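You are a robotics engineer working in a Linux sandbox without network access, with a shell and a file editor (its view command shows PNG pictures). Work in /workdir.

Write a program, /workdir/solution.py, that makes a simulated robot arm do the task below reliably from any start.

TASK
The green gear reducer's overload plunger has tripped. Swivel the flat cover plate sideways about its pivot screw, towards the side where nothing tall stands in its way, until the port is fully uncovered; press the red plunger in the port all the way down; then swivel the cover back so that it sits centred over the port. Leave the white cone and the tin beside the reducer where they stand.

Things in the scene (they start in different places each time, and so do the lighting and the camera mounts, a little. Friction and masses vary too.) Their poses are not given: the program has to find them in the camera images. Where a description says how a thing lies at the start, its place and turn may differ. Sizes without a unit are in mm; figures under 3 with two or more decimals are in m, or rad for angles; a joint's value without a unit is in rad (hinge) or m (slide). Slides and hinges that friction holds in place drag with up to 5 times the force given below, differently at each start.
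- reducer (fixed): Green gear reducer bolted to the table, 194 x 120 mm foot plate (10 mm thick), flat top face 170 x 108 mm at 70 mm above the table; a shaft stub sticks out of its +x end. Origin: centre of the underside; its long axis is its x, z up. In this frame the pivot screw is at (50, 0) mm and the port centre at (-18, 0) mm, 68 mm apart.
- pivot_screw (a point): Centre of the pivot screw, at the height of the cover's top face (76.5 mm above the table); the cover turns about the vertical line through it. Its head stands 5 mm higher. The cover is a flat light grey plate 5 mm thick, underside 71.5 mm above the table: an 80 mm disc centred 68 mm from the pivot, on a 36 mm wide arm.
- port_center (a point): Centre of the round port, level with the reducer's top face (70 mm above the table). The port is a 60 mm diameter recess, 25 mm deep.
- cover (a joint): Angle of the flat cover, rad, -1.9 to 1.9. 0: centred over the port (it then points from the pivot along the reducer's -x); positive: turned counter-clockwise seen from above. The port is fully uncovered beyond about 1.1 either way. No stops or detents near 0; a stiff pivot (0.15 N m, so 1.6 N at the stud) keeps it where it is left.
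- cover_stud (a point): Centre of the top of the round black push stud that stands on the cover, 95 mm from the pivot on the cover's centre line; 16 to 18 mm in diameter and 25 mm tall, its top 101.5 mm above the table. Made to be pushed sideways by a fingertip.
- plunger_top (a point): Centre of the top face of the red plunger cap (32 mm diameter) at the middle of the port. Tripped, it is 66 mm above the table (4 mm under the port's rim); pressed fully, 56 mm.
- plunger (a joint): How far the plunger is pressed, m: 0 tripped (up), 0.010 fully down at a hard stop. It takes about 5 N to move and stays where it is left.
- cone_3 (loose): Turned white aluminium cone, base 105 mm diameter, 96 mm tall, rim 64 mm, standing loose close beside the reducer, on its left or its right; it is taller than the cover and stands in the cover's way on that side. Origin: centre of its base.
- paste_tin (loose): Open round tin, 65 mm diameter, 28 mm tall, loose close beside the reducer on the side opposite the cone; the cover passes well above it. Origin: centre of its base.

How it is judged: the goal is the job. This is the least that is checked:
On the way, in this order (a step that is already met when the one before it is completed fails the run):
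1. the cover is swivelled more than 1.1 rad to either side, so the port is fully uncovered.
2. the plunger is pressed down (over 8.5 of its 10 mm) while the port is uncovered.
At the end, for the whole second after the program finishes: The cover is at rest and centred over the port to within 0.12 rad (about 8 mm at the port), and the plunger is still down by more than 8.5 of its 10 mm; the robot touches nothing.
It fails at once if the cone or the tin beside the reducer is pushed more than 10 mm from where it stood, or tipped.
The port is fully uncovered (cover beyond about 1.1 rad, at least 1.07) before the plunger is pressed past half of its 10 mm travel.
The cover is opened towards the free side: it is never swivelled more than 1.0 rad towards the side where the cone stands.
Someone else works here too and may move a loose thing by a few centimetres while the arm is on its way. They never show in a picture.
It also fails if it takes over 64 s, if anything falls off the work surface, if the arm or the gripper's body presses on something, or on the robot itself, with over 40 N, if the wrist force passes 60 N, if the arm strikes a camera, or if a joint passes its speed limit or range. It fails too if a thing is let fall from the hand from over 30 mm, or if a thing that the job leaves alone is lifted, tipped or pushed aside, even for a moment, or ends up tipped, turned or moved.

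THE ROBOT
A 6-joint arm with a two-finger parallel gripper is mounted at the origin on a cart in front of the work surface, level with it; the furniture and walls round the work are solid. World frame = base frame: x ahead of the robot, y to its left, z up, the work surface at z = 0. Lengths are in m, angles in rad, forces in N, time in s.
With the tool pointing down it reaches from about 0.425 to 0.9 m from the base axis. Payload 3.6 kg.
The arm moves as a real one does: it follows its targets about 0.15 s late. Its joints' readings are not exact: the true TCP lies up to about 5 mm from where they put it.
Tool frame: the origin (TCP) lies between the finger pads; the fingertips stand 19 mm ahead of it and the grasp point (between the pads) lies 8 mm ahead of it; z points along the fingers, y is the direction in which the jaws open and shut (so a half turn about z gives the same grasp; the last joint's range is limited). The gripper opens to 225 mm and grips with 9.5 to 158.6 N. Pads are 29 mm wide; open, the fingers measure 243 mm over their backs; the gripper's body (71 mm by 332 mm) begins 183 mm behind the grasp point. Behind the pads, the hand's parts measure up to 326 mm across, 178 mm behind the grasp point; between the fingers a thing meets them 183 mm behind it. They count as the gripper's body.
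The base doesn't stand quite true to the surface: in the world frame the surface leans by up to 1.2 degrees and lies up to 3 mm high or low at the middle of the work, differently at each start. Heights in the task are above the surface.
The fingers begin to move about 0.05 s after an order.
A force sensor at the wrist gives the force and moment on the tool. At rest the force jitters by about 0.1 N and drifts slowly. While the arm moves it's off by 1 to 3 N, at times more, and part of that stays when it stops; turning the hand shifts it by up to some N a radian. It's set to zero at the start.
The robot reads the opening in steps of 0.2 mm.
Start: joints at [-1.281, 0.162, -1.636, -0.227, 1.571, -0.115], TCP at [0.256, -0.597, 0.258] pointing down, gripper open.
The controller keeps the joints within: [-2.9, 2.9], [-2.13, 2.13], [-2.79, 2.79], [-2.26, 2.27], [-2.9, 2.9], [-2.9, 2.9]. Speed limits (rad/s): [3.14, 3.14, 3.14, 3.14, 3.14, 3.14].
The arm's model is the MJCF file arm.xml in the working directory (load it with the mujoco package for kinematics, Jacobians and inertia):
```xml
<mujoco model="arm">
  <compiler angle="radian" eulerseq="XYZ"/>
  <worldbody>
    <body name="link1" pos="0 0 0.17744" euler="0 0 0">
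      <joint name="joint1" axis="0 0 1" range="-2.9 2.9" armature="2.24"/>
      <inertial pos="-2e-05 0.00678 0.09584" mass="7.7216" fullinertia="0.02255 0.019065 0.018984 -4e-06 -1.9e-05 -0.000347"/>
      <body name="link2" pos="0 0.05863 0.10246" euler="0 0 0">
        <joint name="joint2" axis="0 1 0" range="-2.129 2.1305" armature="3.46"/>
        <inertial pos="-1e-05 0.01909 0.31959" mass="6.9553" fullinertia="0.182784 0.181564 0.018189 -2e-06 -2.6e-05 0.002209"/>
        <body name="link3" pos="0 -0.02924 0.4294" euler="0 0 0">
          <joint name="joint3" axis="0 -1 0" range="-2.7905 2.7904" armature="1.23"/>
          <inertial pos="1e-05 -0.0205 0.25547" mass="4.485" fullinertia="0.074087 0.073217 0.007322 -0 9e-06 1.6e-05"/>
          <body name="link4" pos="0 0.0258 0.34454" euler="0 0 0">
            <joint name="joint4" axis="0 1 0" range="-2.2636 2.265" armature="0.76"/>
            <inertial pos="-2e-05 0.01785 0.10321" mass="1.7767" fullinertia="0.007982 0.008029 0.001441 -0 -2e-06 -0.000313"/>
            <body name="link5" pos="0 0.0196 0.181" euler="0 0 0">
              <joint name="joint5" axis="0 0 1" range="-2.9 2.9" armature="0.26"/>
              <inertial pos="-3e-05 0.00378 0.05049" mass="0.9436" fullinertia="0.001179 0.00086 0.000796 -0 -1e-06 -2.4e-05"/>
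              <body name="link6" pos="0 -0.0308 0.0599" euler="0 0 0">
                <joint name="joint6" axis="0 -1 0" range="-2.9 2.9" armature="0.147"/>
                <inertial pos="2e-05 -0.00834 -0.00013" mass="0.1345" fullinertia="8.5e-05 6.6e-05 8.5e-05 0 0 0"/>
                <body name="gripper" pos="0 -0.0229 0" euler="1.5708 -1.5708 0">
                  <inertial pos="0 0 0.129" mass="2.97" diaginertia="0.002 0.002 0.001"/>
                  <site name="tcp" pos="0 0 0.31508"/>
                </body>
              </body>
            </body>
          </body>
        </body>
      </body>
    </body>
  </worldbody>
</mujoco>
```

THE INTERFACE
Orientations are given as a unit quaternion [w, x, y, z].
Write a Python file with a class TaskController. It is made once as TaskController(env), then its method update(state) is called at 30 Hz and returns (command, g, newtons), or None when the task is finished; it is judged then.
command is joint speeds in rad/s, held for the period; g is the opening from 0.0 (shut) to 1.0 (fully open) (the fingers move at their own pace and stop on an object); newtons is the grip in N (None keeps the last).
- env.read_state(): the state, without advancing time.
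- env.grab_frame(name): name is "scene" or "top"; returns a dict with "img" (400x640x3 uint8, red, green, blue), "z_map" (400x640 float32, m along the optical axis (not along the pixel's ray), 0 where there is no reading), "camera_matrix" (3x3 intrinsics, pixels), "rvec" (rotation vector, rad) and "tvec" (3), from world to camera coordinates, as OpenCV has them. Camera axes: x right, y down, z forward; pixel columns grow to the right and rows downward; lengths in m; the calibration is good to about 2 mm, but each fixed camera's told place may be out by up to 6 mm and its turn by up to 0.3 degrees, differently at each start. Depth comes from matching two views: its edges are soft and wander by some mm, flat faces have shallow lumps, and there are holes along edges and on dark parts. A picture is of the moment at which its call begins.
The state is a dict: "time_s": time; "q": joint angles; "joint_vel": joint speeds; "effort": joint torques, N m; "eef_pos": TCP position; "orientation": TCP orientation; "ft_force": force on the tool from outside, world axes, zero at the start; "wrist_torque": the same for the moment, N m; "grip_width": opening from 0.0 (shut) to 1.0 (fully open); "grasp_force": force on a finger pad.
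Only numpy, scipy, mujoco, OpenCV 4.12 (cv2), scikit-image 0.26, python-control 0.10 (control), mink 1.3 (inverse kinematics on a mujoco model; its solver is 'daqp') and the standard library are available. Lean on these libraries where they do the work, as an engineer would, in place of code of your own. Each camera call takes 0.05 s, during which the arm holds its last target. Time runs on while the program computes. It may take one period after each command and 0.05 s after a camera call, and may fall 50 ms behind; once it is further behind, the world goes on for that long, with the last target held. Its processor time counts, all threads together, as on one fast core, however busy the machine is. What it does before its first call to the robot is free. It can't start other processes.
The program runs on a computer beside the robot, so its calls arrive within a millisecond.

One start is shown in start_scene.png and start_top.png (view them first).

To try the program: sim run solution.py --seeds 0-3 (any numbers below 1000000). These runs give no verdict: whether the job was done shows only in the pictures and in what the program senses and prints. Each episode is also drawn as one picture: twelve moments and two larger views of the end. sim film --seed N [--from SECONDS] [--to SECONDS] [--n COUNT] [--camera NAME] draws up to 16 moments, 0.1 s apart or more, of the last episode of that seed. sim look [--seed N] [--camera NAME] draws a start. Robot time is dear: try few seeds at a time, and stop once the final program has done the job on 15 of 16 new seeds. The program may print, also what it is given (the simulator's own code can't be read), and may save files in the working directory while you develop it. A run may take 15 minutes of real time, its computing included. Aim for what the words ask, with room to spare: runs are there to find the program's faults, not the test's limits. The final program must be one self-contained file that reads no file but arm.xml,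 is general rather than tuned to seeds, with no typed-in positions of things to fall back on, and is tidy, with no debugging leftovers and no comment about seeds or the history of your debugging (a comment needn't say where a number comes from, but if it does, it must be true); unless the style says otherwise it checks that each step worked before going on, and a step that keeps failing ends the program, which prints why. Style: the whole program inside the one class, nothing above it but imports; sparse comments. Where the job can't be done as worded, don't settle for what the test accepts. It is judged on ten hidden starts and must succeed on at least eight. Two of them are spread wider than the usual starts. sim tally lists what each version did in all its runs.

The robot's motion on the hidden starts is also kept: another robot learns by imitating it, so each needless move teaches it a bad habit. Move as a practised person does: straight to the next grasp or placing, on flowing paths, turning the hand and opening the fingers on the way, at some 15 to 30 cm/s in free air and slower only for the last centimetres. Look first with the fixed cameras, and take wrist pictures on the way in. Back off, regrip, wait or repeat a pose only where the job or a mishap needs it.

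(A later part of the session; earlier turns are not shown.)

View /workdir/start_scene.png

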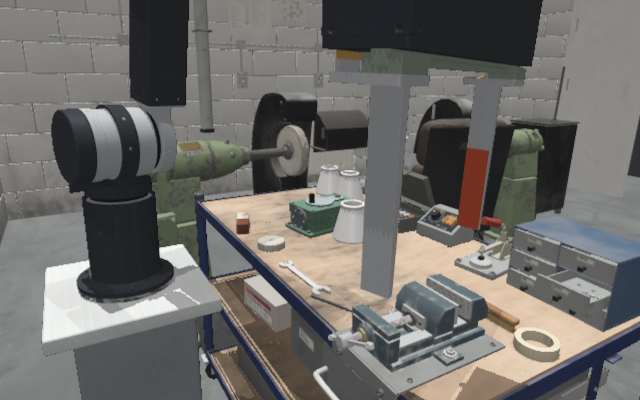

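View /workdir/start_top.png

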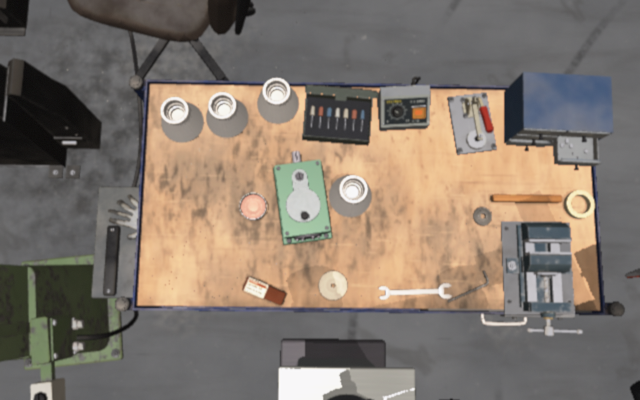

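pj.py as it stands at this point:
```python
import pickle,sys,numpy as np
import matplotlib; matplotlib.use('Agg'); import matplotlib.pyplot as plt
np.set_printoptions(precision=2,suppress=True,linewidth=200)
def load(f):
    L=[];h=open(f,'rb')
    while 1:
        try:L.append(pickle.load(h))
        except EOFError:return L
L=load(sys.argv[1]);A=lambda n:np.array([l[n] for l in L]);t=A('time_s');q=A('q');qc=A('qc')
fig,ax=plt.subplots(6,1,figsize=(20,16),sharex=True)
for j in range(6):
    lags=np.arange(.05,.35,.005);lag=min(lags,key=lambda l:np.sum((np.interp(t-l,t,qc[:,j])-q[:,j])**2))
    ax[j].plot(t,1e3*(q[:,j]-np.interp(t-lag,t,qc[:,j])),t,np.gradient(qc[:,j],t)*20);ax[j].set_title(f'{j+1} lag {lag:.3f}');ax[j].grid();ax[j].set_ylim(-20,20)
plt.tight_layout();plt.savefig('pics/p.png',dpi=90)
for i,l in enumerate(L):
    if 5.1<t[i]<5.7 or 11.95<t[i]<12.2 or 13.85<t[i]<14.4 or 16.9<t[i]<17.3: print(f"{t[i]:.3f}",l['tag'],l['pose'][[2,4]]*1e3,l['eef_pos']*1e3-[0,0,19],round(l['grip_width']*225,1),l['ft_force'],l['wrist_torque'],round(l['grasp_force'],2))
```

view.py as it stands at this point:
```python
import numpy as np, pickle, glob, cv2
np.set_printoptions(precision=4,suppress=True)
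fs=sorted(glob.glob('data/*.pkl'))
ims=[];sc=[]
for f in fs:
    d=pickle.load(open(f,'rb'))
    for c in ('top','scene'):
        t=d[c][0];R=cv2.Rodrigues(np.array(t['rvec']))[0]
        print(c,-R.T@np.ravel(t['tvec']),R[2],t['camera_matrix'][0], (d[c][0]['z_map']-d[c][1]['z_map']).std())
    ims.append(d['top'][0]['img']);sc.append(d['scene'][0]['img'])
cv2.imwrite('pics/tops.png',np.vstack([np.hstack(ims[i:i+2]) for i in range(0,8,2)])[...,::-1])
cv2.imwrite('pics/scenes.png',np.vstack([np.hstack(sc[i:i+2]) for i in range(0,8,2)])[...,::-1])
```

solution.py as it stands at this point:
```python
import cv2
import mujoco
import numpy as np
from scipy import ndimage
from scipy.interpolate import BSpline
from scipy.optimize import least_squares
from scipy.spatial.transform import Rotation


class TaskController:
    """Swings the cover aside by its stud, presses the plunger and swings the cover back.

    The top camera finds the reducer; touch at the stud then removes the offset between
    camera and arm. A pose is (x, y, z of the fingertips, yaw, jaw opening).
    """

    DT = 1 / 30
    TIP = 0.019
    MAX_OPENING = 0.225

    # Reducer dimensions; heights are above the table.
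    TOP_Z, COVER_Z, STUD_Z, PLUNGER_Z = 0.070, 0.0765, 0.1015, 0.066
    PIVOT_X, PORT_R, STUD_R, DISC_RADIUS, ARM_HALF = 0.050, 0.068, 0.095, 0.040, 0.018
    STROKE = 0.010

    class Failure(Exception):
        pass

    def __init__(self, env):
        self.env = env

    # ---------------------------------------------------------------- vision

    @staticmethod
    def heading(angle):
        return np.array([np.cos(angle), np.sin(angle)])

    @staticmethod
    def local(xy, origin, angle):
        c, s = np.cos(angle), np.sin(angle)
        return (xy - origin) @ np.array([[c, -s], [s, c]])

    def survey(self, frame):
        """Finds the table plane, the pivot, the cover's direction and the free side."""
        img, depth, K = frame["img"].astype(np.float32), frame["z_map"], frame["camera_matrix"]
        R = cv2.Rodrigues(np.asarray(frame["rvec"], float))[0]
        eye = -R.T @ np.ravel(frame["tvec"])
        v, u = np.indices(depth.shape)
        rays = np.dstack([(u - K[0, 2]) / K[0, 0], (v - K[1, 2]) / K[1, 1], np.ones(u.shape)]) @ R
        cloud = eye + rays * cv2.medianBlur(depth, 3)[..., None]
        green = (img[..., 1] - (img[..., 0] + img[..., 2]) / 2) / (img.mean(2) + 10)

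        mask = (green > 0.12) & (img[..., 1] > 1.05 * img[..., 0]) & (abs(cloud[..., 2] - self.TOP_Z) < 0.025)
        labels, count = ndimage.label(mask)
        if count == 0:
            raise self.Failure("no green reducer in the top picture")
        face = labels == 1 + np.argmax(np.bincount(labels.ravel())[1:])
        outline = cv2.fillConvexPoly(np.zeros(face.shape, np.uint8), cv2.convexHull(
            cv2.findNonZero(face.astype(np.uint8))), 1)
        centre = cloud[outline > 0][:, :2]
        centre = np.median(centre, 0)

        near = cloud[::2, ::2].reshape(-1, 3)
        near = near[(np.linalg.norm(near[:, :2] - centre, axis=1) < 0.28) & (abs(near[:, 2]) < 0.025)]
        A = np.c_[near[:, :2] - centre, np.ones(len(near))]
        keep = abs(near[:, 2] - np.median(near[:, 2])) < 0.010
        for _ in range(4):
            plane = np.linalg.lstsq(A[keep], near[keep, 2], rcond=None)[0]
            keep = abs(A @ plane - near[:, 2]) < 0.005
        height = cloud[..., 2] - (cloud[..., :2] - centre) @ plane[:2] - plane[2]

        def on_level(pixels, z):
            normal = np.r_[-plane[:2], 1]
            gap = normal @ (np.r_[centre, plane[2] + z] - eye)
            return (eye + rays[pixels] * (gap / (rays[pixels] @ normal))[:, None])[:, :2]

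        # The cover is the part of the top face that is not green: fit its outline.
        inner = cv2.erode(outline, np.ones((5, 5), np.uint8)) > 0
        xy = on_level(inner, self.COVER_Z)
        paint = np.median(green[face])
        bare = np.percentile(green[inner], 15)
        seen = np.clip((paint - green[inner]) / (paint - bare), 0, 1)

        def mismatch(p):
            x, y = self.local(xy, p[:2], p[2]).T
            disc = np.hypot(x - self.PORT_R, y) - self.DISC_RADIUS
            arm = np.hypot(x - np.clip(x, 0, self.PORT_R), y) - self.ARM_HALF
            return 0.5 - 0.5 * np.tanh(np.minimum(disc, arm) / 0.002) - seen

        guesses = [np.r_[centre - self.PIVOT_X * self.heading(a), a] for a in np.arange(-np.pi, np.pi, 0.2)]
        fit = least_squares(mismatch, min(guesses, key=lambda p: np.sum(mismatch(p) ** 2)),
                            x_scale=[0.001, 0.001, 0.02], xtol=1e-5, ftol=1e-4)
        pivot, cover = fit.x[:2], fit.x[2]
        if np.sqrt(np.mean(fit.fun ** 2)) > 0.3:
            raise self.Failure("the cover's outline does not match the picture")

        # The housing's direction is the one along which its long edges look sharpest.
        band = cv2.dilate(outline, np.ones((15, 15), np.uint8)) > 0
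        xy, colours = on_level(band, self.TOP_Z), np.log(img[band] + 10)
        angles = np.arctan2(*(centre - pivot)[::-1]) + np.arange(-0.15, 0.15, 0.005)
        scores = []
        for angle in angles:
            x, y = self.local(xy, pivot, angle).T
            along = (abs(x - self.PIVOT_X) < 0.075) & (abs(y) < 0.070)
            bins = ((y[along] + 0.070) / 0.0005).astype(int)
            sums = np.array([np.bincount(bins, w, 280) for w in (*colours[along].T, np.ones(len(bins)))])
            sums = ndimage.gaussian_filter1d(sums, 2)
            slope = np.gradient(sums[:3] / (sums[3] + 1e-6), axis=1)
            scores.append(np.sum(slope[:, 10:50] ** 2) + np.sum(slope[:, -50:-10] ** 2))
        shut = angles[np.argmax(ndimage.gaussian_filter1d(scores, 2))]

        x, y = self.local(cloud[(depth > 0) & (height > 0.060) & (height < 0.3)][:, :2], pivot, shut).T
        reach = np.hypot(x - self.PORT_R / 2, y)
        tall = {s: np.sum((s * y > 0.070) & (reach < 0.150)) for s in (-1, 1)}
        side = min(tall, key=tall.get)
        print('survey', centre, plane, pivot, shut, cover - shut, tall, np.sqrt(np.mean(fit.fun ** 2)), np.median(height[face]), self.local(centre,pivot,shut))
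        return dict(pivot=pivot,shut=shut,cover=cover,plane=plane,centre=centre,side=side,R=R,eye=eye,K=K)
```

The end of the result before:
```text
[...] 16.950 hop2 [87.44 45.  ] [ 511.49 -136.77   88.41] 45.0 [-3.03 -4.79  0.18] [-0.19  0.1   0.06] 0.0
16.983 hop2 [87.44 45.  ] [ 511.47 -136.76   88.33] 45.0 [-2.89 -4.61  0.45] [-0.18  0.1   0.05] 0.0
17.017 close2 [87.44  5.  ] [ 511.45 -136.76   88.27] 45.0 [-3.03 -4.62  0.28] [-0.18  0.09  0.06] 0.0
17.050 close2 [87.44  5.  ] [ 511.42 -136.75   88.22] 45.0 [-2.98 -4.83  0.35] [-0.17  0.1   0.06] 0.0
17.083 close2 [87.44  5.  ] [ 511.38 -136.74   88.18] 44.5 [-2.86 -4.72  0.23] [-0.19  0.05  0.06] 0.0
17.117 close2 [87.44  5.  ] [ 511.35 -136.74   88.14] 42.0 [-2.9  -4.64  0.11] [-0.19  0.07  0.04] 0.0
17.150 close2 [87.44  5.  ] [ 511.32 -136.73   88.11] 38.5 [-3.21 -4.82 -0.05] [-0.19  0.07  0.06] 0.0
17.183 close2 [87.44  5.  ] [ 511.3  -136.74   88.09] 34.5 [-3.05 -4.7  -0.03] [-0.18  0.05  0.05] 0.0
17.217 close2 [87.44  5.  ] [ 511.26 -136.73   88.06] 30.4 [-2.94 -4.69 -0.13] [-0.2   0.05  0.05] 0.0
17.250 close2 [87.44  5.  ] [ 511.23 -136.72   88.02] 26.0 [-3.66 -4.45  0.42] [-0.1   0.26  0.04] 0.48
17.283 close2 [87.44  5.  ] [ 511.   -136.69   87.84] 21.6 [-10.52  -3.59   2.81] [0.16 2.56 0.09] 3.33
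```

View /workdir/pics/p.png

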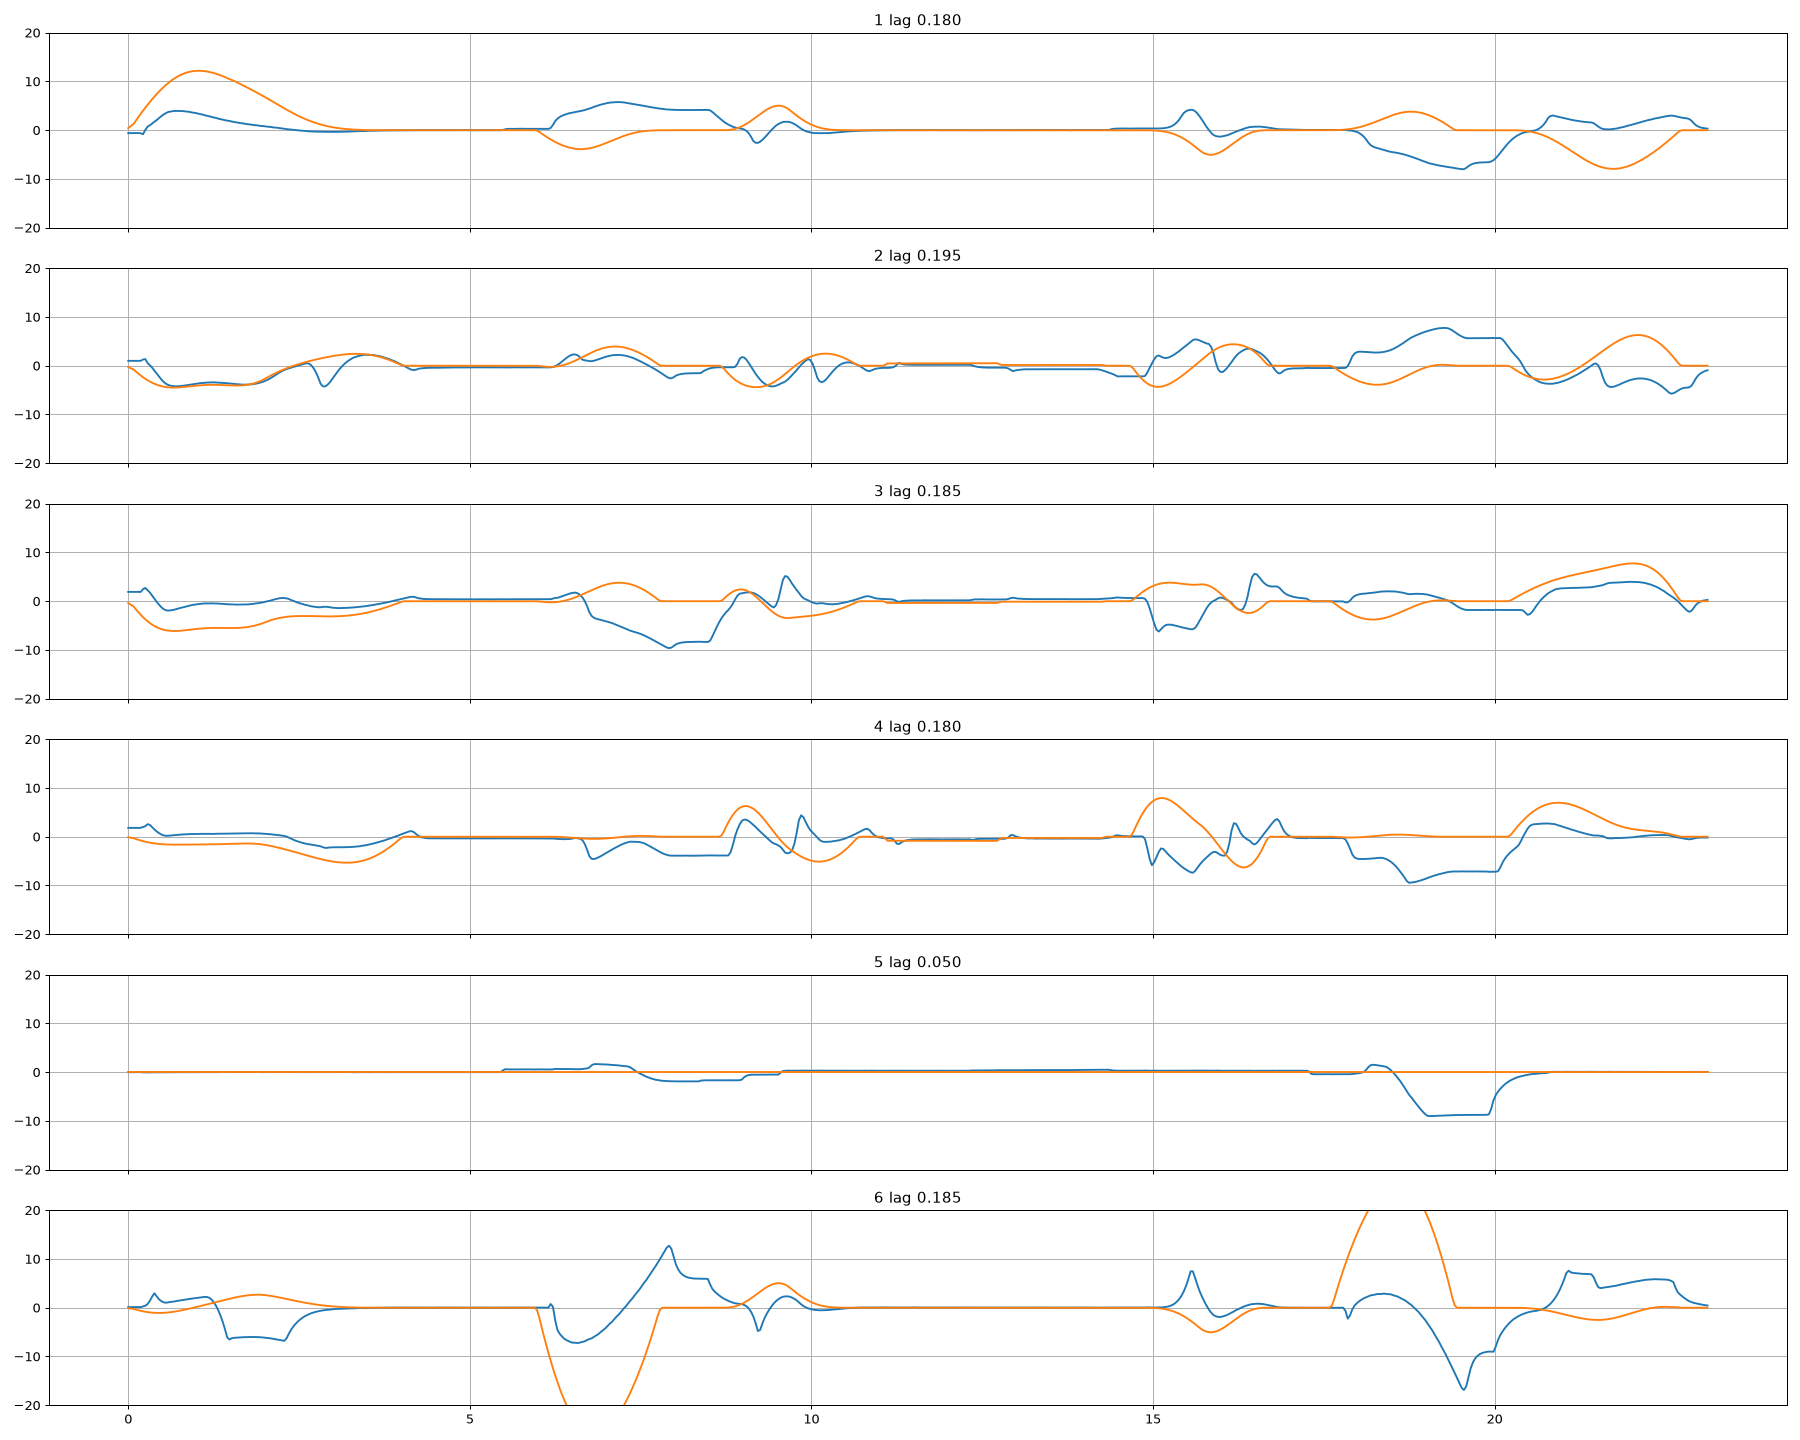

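```bash
cd /workdir; cat > pt.py <<'E'
import pickle,sys,numpy as np
import matplotlib; matplotlib.use('Agg'); import matplotlib.pyplot as plt
def load(f):
    L=[];h=open(f,'rb')
    while 1:
        try:L.append(pickle.load(h))
        except EOFError:return L
fig,ax=plt.subplots(2,1,figsize=(18,9))
for a,f in zip(ax,sys.argv[1:]):
    L=load(f);A=lambda n:np.array([l[n] for l in L]);a.plot(A('time_s'),A('wrist_torque'));a.set_ylim(-.8,.8);a.grid()
plt.tight_layout();plt.savefig('pics/p.png',dpi=90)
E
python pt.py log*.pkl
```

View /workdir/pics/p.png

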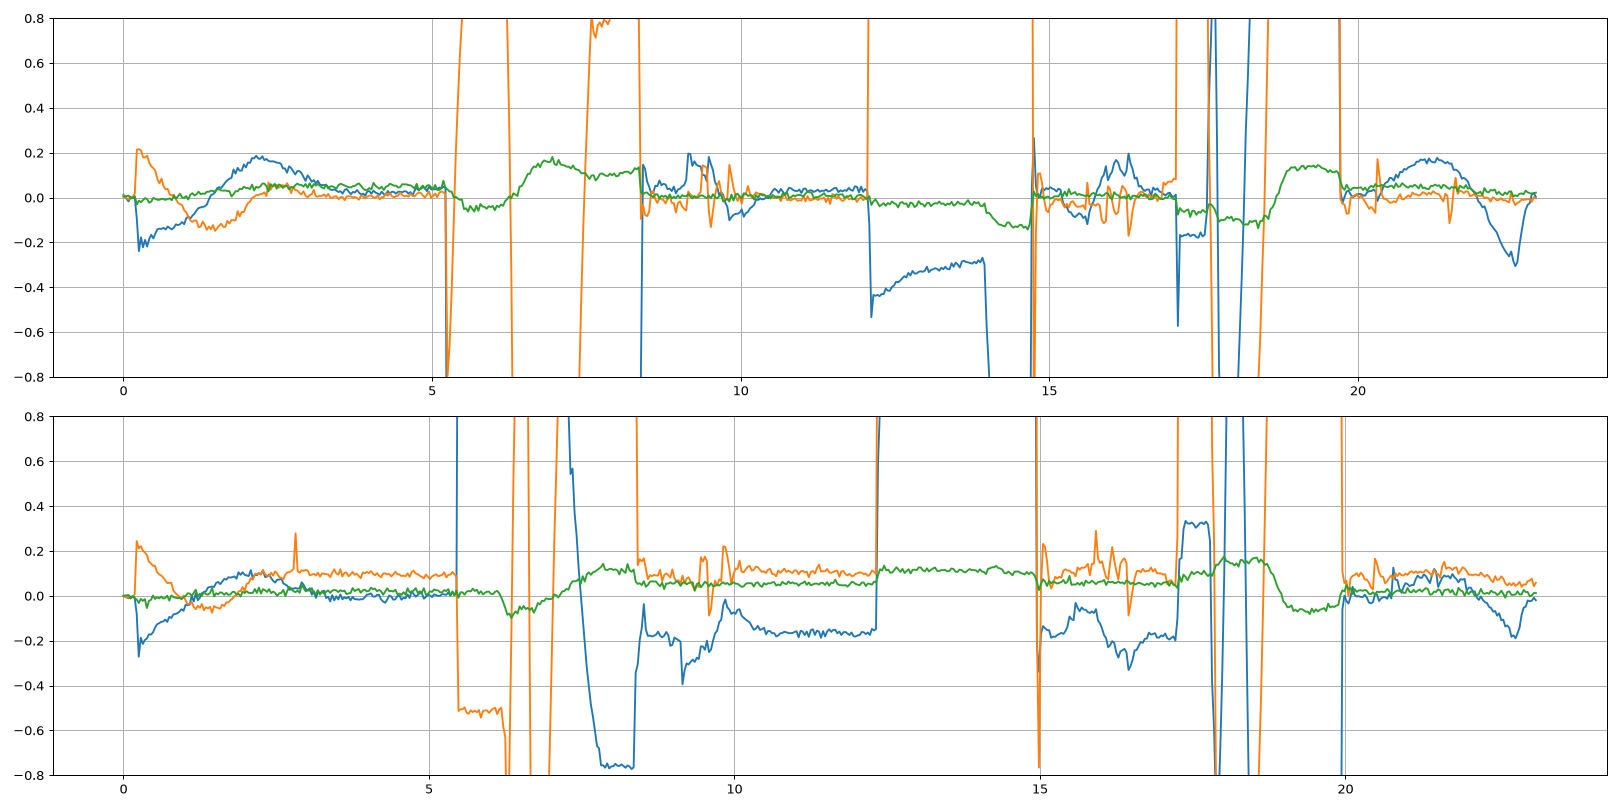

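```bash
cd /workdir; cat > solution.py <<'E'
from collections import deque

import cv2
import mujoco
import numpy as np
from scipy import ndimage
from scipy.interpolate import BSpline
from scipy.optimize import least_squares
from scipy.spatial.transform import Rotation


class TaskController:
    """With shut fingertips: push the cover aside, press the plunger, push the cover back.

    The top camera finds the reducer; touching the stud and the plunger takes out the offset
    between camera and arm. A pose is (x, y, z, yaw) of the fingertips, pointing down.
    Angles of the cover are world directions from the pivot to the stud.
    """

    DT = 1 / 30
    TIP = 0.019  # fingertips ahead of the TCP
    LEVER = 0.33  # wrist sensor to fingertips
    CONTACT = 0.0092 + 0.0085  # half the shut fingers' thickness plus the stud's radius
    GRIP = 30.0

    # Heights are above the table, radii from the pivot.
    TOP_Z, COVER_Z, PLUNGER_Z, STROKE = 0.070, 0.0765, 0.066, 0.010
    PIVOT_X, PORT_R, STUD_R = 0.050, 0.068, 0.095
    DISC_RADIUS, ARM_HALF_WIDTH = 0.040, 0.018
    PUSH_Z, CLEAR_Z = 0.089, 0.125
    OPEN_ANGLE = 1.35

    FREE_SPEED, SWING_SPEED, FEEL_SPEED, PRESS_SPEED = 0.28, 0.13, 0.04, 0.028
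    ACCEL = 0.55
    TOUCH_FORCE = 0.9
    TRIES = 3

    class Failure(Exception):
        pass

    def __init__(self, env):
        self.env = env
        self.model = mujoco.MjModel.from_xml_path("arm.xml")
        self.data = mujoco.MjData(self.model)
        self.recent = deque(maxlen=8)
        self.q = self.pose = None
        self.speed = 0.0
        self.stud_found = False
        self.script = self.job()

    def update(self, state):
        self.state = state
        self.recent.append(state)
        if self.q is None:
            self.q, self.pose = np.array(state["q"]), self.measured(state)
        try:
            next(self.script)
            step = self.solve_ik(self.pose) - self.q
        except StopIteration:
            return None
        except self.Failure as why:
            print("Stopped:", why)
            return None
        self.q = self.q + step
        return step / self.DT, 0.0, self.GRIP

    # The job

    def job(self):
        self.survey()
        opened = self.shut + self.side * self.OPEN_ANGLE
        yield from self.swing(opened, 0.10, self.travel_in())
        print(f"Cover opened to {self.cover - self.shut:+.2f} rad.")
        yield from self.press()
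        yield from self.swing(self.shut, 0.03, [self.at_port(self.PUSH_Z), self.at_port(self.CLEAR_Z + 0.01)])
        print(f"Cover closed to {self.cover - self.shut:+.3f} rad.")
        back = self.cover + self.side * 0.08
        yield from self.follow([self.at_stud(back, -self.side, z) for z in (self.PUSH_Z, 0.11, 0.15)],
                               self.FREE_SPEED)
        yield from self.settle()

    def travel_in(self):
        """Waypoints from the start to high above the stud, keeping clear of the arm's base."""
        above = self.at_stud(self.cover - self.side * 0.22, self.side, 0.185)
        middle = (self.pose + above) / 2
        middle[:2] *= max(1.0, 0.52 / np.linalg.norm(middle[:2]))
        return [middle, above]

    def swing(self, goal, tolerance, lead_in):
        """Comes down behind the stud, feels for it and pushes it round to the goal."""
        way = np.sign(goal - self.cover)
        for attempt in range(self.TRIES):
            gap = 0.12 if self.stud_found else 0.22
            start = self.cover - way * gap
            limit = goal if self.stud_found else self.cover + way * gap
            down = [self.at_stud(start, way, z) for z in (self.CLEAR_Z + 0.01, 0.108, self.PUSH_Z)]
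            yield from self.follow([*lead_in, *down, self.at_stud(start + way * 0.05, way, self.PUSH_Z)],
                                   self.FREE_SPEED, self.FEEL_SPEED)
            tare = np.median([s["wrist_torque"] for s in self.recent], axis=0)

            def pushing(state):
                moment = state["wrist_torque"] - tare
                return way * moment[:2] @ self.heading(self.measured(state)[3] - self.turn) / self.LEVER < -self.TOUCH_FORCE

            def touched():
                return pushing(self.recent[-1]) and pushing(self.recent[-2])

            def track():
                if pushing(self.state):
                    self.cover = self.pushed_angle(self.measured(self.state), way)

            if (yield from self.follow(self.arc(limit, way), self.FEEL_SPEED, until=touched)):
                if not self.stud_found:
                    self.locate_stud((self.measured(self.recent[-3]) + self.measured(self.recent[-2])) / 2, way)
                yield from self.follow(self.arc(goal, way), self.SWING_SPEED, until=track)
                yield from self.settle(track)
                if way * (goal - self.cover) < tolerance:
                    return
            elif not self.stud_found:
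                # The fingers passed inside or outside the stud: try one, then the other.
                self.pivot += 0.018 * (-2) ** attempt * self.heading(self.cover)
            print("The stud is not where it should be; feeling for it again.")
            lead_in = [self.pose + [0, 0, dz, 0] for dz in (0.02, 0.045)]
        yield from self.follow(lead_in, self.FREE_SPEED)
        raise self.Failure("could not push the cover round by its stud")

    def locate_stud(self, pose, way):
        """Shifts the reducer's estimate so that the stud just touches the fingers at this pose."""
        normal = way * self.heading(pose[3] - self.turn + np.pi / 2)
        stud = self.pivot + self.STUD_R * self.heading(self.cover)
        shift = normal @ (pose[:2] - stud) + self.CONTACT
        self.pivot += shift * normal
        self.stud_found = True
        print(f"Stud felt {1000 * shift:+.1f} mm from where the camera put it.")

    def press(self):
        """Presses the plunger to its hard stop and checks the stroke it made."""
        lead_in = [self.at_stud(self.cover - self.side * 0.15, self.side, self.PUSH_Z + 0.004),
                   self.at_port(self.PUSH_Z + 0.012)]
        yield from self.follow([*lead_in, self.at_port(self.PUSH_Z), self.at_port(self.PLUNGER_Z + 0.009)],
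                               self.FREE_SPEED, self.PRESS_SPEED)
        if not (yield from self.follow([self.at_port(self.PLUNGER_Z - 0.012)], self.PRESS_SPEED,
                                       until=lambda: self.state["grasp_force"] > 0.8)):
            raise self.Failure("felt no plunger in the port")
        tare = np.median([s["ft_force"][2] for s in self.recent])
        top = (self.measured(self.recent[-2])[2] + self.measured(self.state)[2]) / 2

        def load():
            return self.state["ft_force"][2] - tare

        # The arm is stiff and answers late, so it creeps the last millimetre.
        yield from self.follow([np.r_[self.pose[:2], top - self.STROKE + 0.0006, self.pose[3]]],
                               self.PRESS_SPEED, until=lambda: load() > 35)
        drag = min(load(), 28)
        creep = np.clip((33 - drag) / 7000, 0.0015, 0.003)
        while load() < drag + 4 and self.pose[2] > top - self.STROKE - 0.004:
            self.pose = self.pose - [0, 0, creep * self.DT, 0]
            yield
        bottom = self.measured(self.state)[2]
        print(f"Plunger pressed {1000 * (top - bottom):.1f} mm against {drag:.0f} N.")
        print("dz", 1000 * (bottom - self.at_port(self.PLUNGER_Z - self.STROKE)[2]), self.plane[2])
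        if load() < drag + 4 or top - bottom < 0.0088:
            yield from self.follow([self.at_port(self.CLEAR_Z)], self.FREE_SPEED)
            raise self.Failure("the plunger did not make its full stroke to the stop")
        self.plane[2] += bottom - self.at_port(self.PLUNGER_Z - self.STROKE)[2]

    # Geometry

    @staticmethod
    def heading(angle):
        return np.array([np.cos(angle), np.sin(angle)])

    @staticmethod
    def wrap(angle):
        return (angle + np.pi) % (2 * np.pi) - np.pi

    @staticmethod
    def local(xy, origin, angle):
        c, s = np.cos(angle), np.sin(angle)
        return (xy - origin) @ np.array([[c, -s], [s, c]])

    def table_z(self, xy):
        return (xy - self.centre) @ self.plane[:2] + self.plane[2]

    def at_stud(self, angle, way, z):
        """The pose in which the fingers' back touches a stud at this angle, to push it this way."""
        xy = self.pivot + self.STUD_R * self.heading(angle) - way * self.CONTACT * self.heading(angle + np.pi / 2)
        return np.r_[xy, self.table_z(xy) + z, angle + self.turn]

    def at_port(self, z):
        xy = self.pivot + self.PORT_R * self.heading(self.shut)
        return np.r_[xy, self.table_z(xy) + z, self.cover + self.turn]

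    def pushed_angle(self, pose, way):
        x, y = self.local(pose[:2], self.pivot, self.cover)
        return self.cover + np.arctan2(y, x) + way * np.arctan2(self.CONTACT, self.STUD_R)

    def arc(self, goal, way):
        start = self.pushed_angle(self.pose, way)
        angles = np.linspace(start, goal, 2 + int(abs(goal - start) / 0.12))
        return [self.at_stud(a, way, self.PUSH_Z) for a in angles[1:]]

    def measured(self, state):
        axes = Rotation.from_quat(state["orientation"], scalar_first=True).as_matrix()
        return np.r_[state["eef_pos"] + self.TIP * axes[:, 2], np.arctan2(axes[1, 0], axes[0, 0])]

    # Motion

    def follow(self, points, speed, end_speed=0.0, until=lambda: False):
        """Runs along the spline from the present target; True if `until` cut it short."""
        points = np.array([self.pose, *points])
        k = min(3, len(points) - 1)
        knots = np.r_[[0] * k, np.linspace(0, 1, len(points) - k + 1), [1] * k]
        path = BSpline(knots, points, k)(np.linspace(0, 1, 300))
        ds = np.linalg.norm(np.diff(path, axis=0) * [1, 1, 1, 0.03], axis=1) + 1e-9
        s = np.r_[0, np.cumsum(ds)]
        bend = np.linalg.norm(np.gradient(np.gradient(path[:, :3], s, axis=0), s, axis=0), axis=1)
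        v2 = np.minimum(speed ** 2, self.ACCEL / (bend + 1e-6))
        v2[0], v2[-1] = self.speed ** 2, end_speed ** 2
        gain = 2 * self.ACCEL * s
        v2 = np.minimum.accumulate(v2 - gain) + gain
        v2 = np.minimum.accumulate((v2 + gain)[::-1])[::-1] - gain
        v = np.sqrt(np.maximum(v2, 1e-8))
        t = np.r_[0, np.cumsum(2 * ds / (v[1:] + v[:-1]))]
        for now in np.linspace(0, t[-1], 1 + max(1, round(t[-1] / self.DT)))[1:]:
            if until():
                return True
            self.pose = np.array([np.interp(now, t, column) for column in path.T])
            self.speed = np.interp(now, t, v)
            yield
        return False

    def settle(self, watch=lambda: None):
        """Holds the target while the arm catches up."""
        for _ in range(7):
            watch()
            yield

    def solve_ik(self, pose):
        c, s = self.heading(pose[3])
        wanted = np.array([[c, s, 0], [s, -c, 0], [0, 0, -1]])
        q, jac = self.q.copy(), np.zeros((6, 6))
        for _ in range(3):
            self.data.qpos[:] = q
            mujoco.mj_kinematics(self.model, self.data)
            mujoco.mj_comPos(self.model, self.data)
            mujoco.mj_jacSite(self.model, self.data, jac[:3], jac[3:], 0)
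            twist = Rotation.from_matrix(wanted @ self.data.site_xmat[0].reshape(3, 3).T).as_rotvec()
            q += np.linalg.solve(jac, np.r_[pose[:3] + [0, 0, self.TIP] - self.data.site_xpos[0], twist])
        if np.any(abs(q) > self.model.jnt_range[:, 1] - 0.02) or np.any(abs(q - self.q) > 3.0 * self.DT):
            raise self.Failure("the path leaves the arm's reach")
        return q

    # Vision

    def survey(self):
        for _ in range(self.TRIES):
            try:
                return self.read_picture(self.env.grab_frame("top"))
            except self.Failure as why:
                failure = why
        raise failure

    def read_picture(self, frame):
        """Finds the table, the pivot, the cover's angle now and when shut, and the free side."""
        img, depth, K = frame["img"].astype(np.float32), frame["z_map"], frame["camera_matrix"]
        R = cv2.Rodrigues(np.asarray(frame["rvec"], float))[0]
        eye = -R.T @ np.ravel(frame["tvec"])
        v, u = np.indices(depth.shape)
        rays = np.dstack([(u - K[0, 2]) / K[0, 0], (v - K[1, 2]) / K[1, 1], np.ones(u.shape)]) @ R
        cloud = eye + rays * cv2.medianBlur(depth, 3)[..., None]
        green = (img[..., 1] - (img[..., 0] + img[..., 2]) / 2) / (img.mean(2) + 10)

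        labels, _ = ndimage.label((green > 0.12) & (img[..., 1] > 1.05 * img[..., 0])
                                  & (abs(cloud[..., 2] - self.TOP_Z) < 0.025))
        sizes = np.bincount(labels.ravel())
        sizes[0] = 0
        if sizes.max() < 600:
            raise self.Failure("no green reducer in the top picture")
        paint = labels == sizes.argmax()
        hull = cv2.convexHull(cv2.findNonZero(paint.astype(np.uint8)))
        face = cv2.fillConvexPoly(np.zeros(paint.shape, np.uint8), hull, 1)
        self.centre = np.median(cloud[face > 0][:, :2], axis=0)
        self.fit_table(cloud[::2, ::2].reshape(-1, 3))

        def on_level(pixels, z):
            normal = np.r_[-self.plane[:2], 1]
            reach = normal @ (np.r_[self.centre, self.plane[2] + z] - eye) / (rays[pixels] @ normal)
            return (eye + rays[pixels] * reach[:, None])[:, :2]

        inner = cv2.erode(face, np.ones((5, 5), np.uint8)) > 0
        full, bare = np.median(green[paint]), np.percentile(green[inner], 15)
        self.fit_cover(on_level(inner, self.COVER_Z), np.clip((full - green[inner]) / (full - bare), 0, 1))
        around = cv2.dilate(face, np.ones((15, 15), np.uint8)) > 0
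        self.fit_housing(on_level(around, self.TOP_Z), np.log(img[around] + 10))
        height = cloud[..., 2] - self.table_z(cloud[..., :2])
        self.choose_side(cloud[(height > 0.060) & (height < 0.3)][:, :2])

        # The table's height is known better beforehand than the camera's own.
        self.plane[2] = np.clip(0.4 * self.plane[2], -0.003, 0.003)
        # Of the hand's two equivalent turns, the one that keeps the last joint mid-range.
        midway = self.shut + self.side * self.OPEN_ANGLE / 2
        self.turn = np.pi * round((np.arctan2(self.pivot[1], self.pivot[0]) - midway) / np.pi)

    def fit_table(self, points):
        points = points[(np.linalg.norm(points[:, :2] - self.centre, axis=1) < 0.28) & (abs(points[:, 2]) < 0.025)]
        A, z = np.c_[points[:, :2] - self.centre, np.ones(len(points))], points[:, 2]
        keep = abs(z - np.median(z)) < 0.010
        for _ in range(4):
            self.plane = np.linalg.lstsq(A[keep], z[keep], rcond=None)[0]
            keep = abs(A @ self.plane - z) < 0.005

    def fit_cover(self, xy, unpainted):
        """Fits the disc and its arm to the part of the top face that is not green."""
        def mismatch(p):
            x, y = self.local(xy, p[:2], p[2]).T
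            disc = np.hypot(x - self.PORT_R, y) - self.DISC_RADIUS
            arm = np.hypot(x - np.clip(x, 0, self.PORT_R), y) - self.ARM_HALF_WIDTH
            return 0.5 - 0.5 * np.tanh(np.minimum(disc, arm) / 0.002) - unpainted

        guesses = [np.r_[self.centre - self.PIVOT_X * self.heading(a), a] for a in np.arange(0, 2 * np.pi, 0.2)]
        fit = least_squares(mismatch, min(guesses, key=lambda p: np.sum(mismatch(p) ** 2)),
                            x_scale=[0.001, 0.001, 0.02], xtol=1e-5, ftol=1e-4)
        if not np.sqrt(np.mean(fit.fun ** 2)) < 0.3:
            raise self.Failure("the cover's outline does not match the top picture")
        self.pivot, self.cover = fit.x[:2].copy(), fit.x[2]

    def fit_housing(self, xy, colours):
        """The shut angle is the direction along which the housing's long edges look sharpest."""
        x, y = self.local(self.centre, self.pivot, self.cover)
        angles = self.cover + np.arctan2(y, x) + np.arange(-0.2, 0.2, 0.005)
        scores = []
        for angle in angles:
            x, y = self.local(xy, self.pivot, angle).T
            use = (abs(x - self.PIVOT_X) < 0.075) & (abs(y) < 0.070)
            bins = ((y[use] + 0.070) / 0.0005).astype(int)
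            sums = np.array([np.bincount(bins, w, 280) for w in (*colours[use].T, np.ones(len(bins)))])
            sums = ndimage.gaussian_filter1d(sums, 2)
            slope = np.gradient(sums[:3] / (sums[3] + 1e-6), axis=1)
            scores.append(np.sum(slope[:, 10:50] ** 2) + np.sum(slope[:, -50:-10] ** 2))
        self.shut = angles[np.argmax(ndimage.gaussian_filter1d(scores, 2))]

    def choose_side(self, tall_xy):
        x, y = self.local(tall_xy, self.pivot, self.shut).T
        beside = np.hypot(x - self.PIVOT_X, y) < 0.150
        blocked = {side: np.sum(beside & (side * y > 0.070)) for side in (-1, 1)}
        self.side = min(blocked, key=blocked.get)
        if blocked[-self.side] < 2 * blocked[self.side] + 50:
            raise self.Failure("cannot tell on which side the cone stands")
E
sed -i '/def wrap/,+2d' solution.py; python - <<'E'
s=open('/workdir/solution.py').read()
s=s.replace("    @staticmethod\n    @staticmethod\n","    @staticmethod\n")
open('/workdir/solution.py','w').write(s)
E
cat > tail.py <<'E'

import pickle
Base=TaskController
class TaskController(Base):
    log=None; tag='x'
    def update(self,state):
        r=super().update(state)
        if self.log is None: self.log=open(f'logs/{self.pivot[0]:.4f}.pkl','wb')
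        g=self.script;names=[]
        while g is not None and g.gi_frame is not None:
            names.append(f'{g.gi_code.co_name}{g.gi_frame.f_lineno}');g=g.gi_yieldfrom
        pickle.dump(dict(state,tag='/'.join(names[1:-1] if len(names)>3 else names[1:])[:22],pose=np.r_[self.pose,0],meas=self.measured(state),cover=self.cover,pivot=self.pivot.copy(),turn=self.turn,shut=self.shut,side=self.side),self.log);self.log.flush()
        return r
    def job(self):
        yield from super().job()
        print('done at',round(self.state['time_s'],1),'log',self.log.name)
        yield from self.follow([self.pose+[0,0,.03,0],self.pose+[0.04,-.3,.06,0]],.5); yield from self.settle()
        c=Base(self.env); c.survey(); print('CAMERA CHECK cover',round(c.cover-c.shut,3))
E
mkdir -p logs; rm log_*; cat solution.py tail.py > dev.py
# kinematic dry run with a mock arm
cat > mock.py <<'E'
import pickle,glob,numpy as np
from solution import TaskController as T
for f in sorted(glob.glob('data/*.pkl')):
    d=pickle.load(open(f,'rb'))
    class Env:
        def grab_frame(s,n):return d['top'][0]
    c=T(Env());P=[];Q=[]
    while c.update(d['state']) is not None and len(P)<130: P.append(c.pose);Q.append(c.q)
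    P=np.array(P);dn=c.at_stud(c.cover-c.side*.22,c.side,0)
    r=np.linalg.norm(P[:,:2]-dn[:2],axis=1);i=np.argmax(P[:,2]-dn[2]<.0905)
    print(c.side,round(c.turn,2),'t',round(i/30,1),'minR',np.linalg.norm(P[:,:2],axis=1).min().round(3),[round(1e3*np.interp(-x,-r[:i-5],P[:i-5,2]-dn[2])) for x in(.1,.05,.03,.01,.003)],np.abs(np.diff(Q,axis=0)).max()*30)
E
python mock.py
```

```text
The stud is not where it should be; feeling for it again.
1 -3.14 t 3.2 minR 0.457 [185, 175, 167, 110, 110] 0.7183045928730314
-1 -3.14 t 3.3 minR 0.477 [185, 175, 169, 159, 152] 0.685533383694783
The stud is not where it should be; feeling for it again.
-1 -3.14 t 3.1 minR 0.495 [189, 180, 174, 111, 111] 0.675141794351003
-1 -3.14 t 3.6 minR 0.445 [183, 173, 168, 158, 151] 0.7299898397729898
-1 -3.14 t 3.3 minR 0.489 [186, 176, 170, 160, 152] 0.6689851793862833
1 -3.14 t 3.2 minR 0.466 [185, 175, 169, 159, 152] 0.7142641860197518
1 -3.14 t 3.5 minR 0.446 [183, 174, 168, 158, 152] 0.7327811682729568
-1 -3.14 t 3.7 minR 0.494 [183, 174, 168, 159, 152] 0.6195322246346158
```

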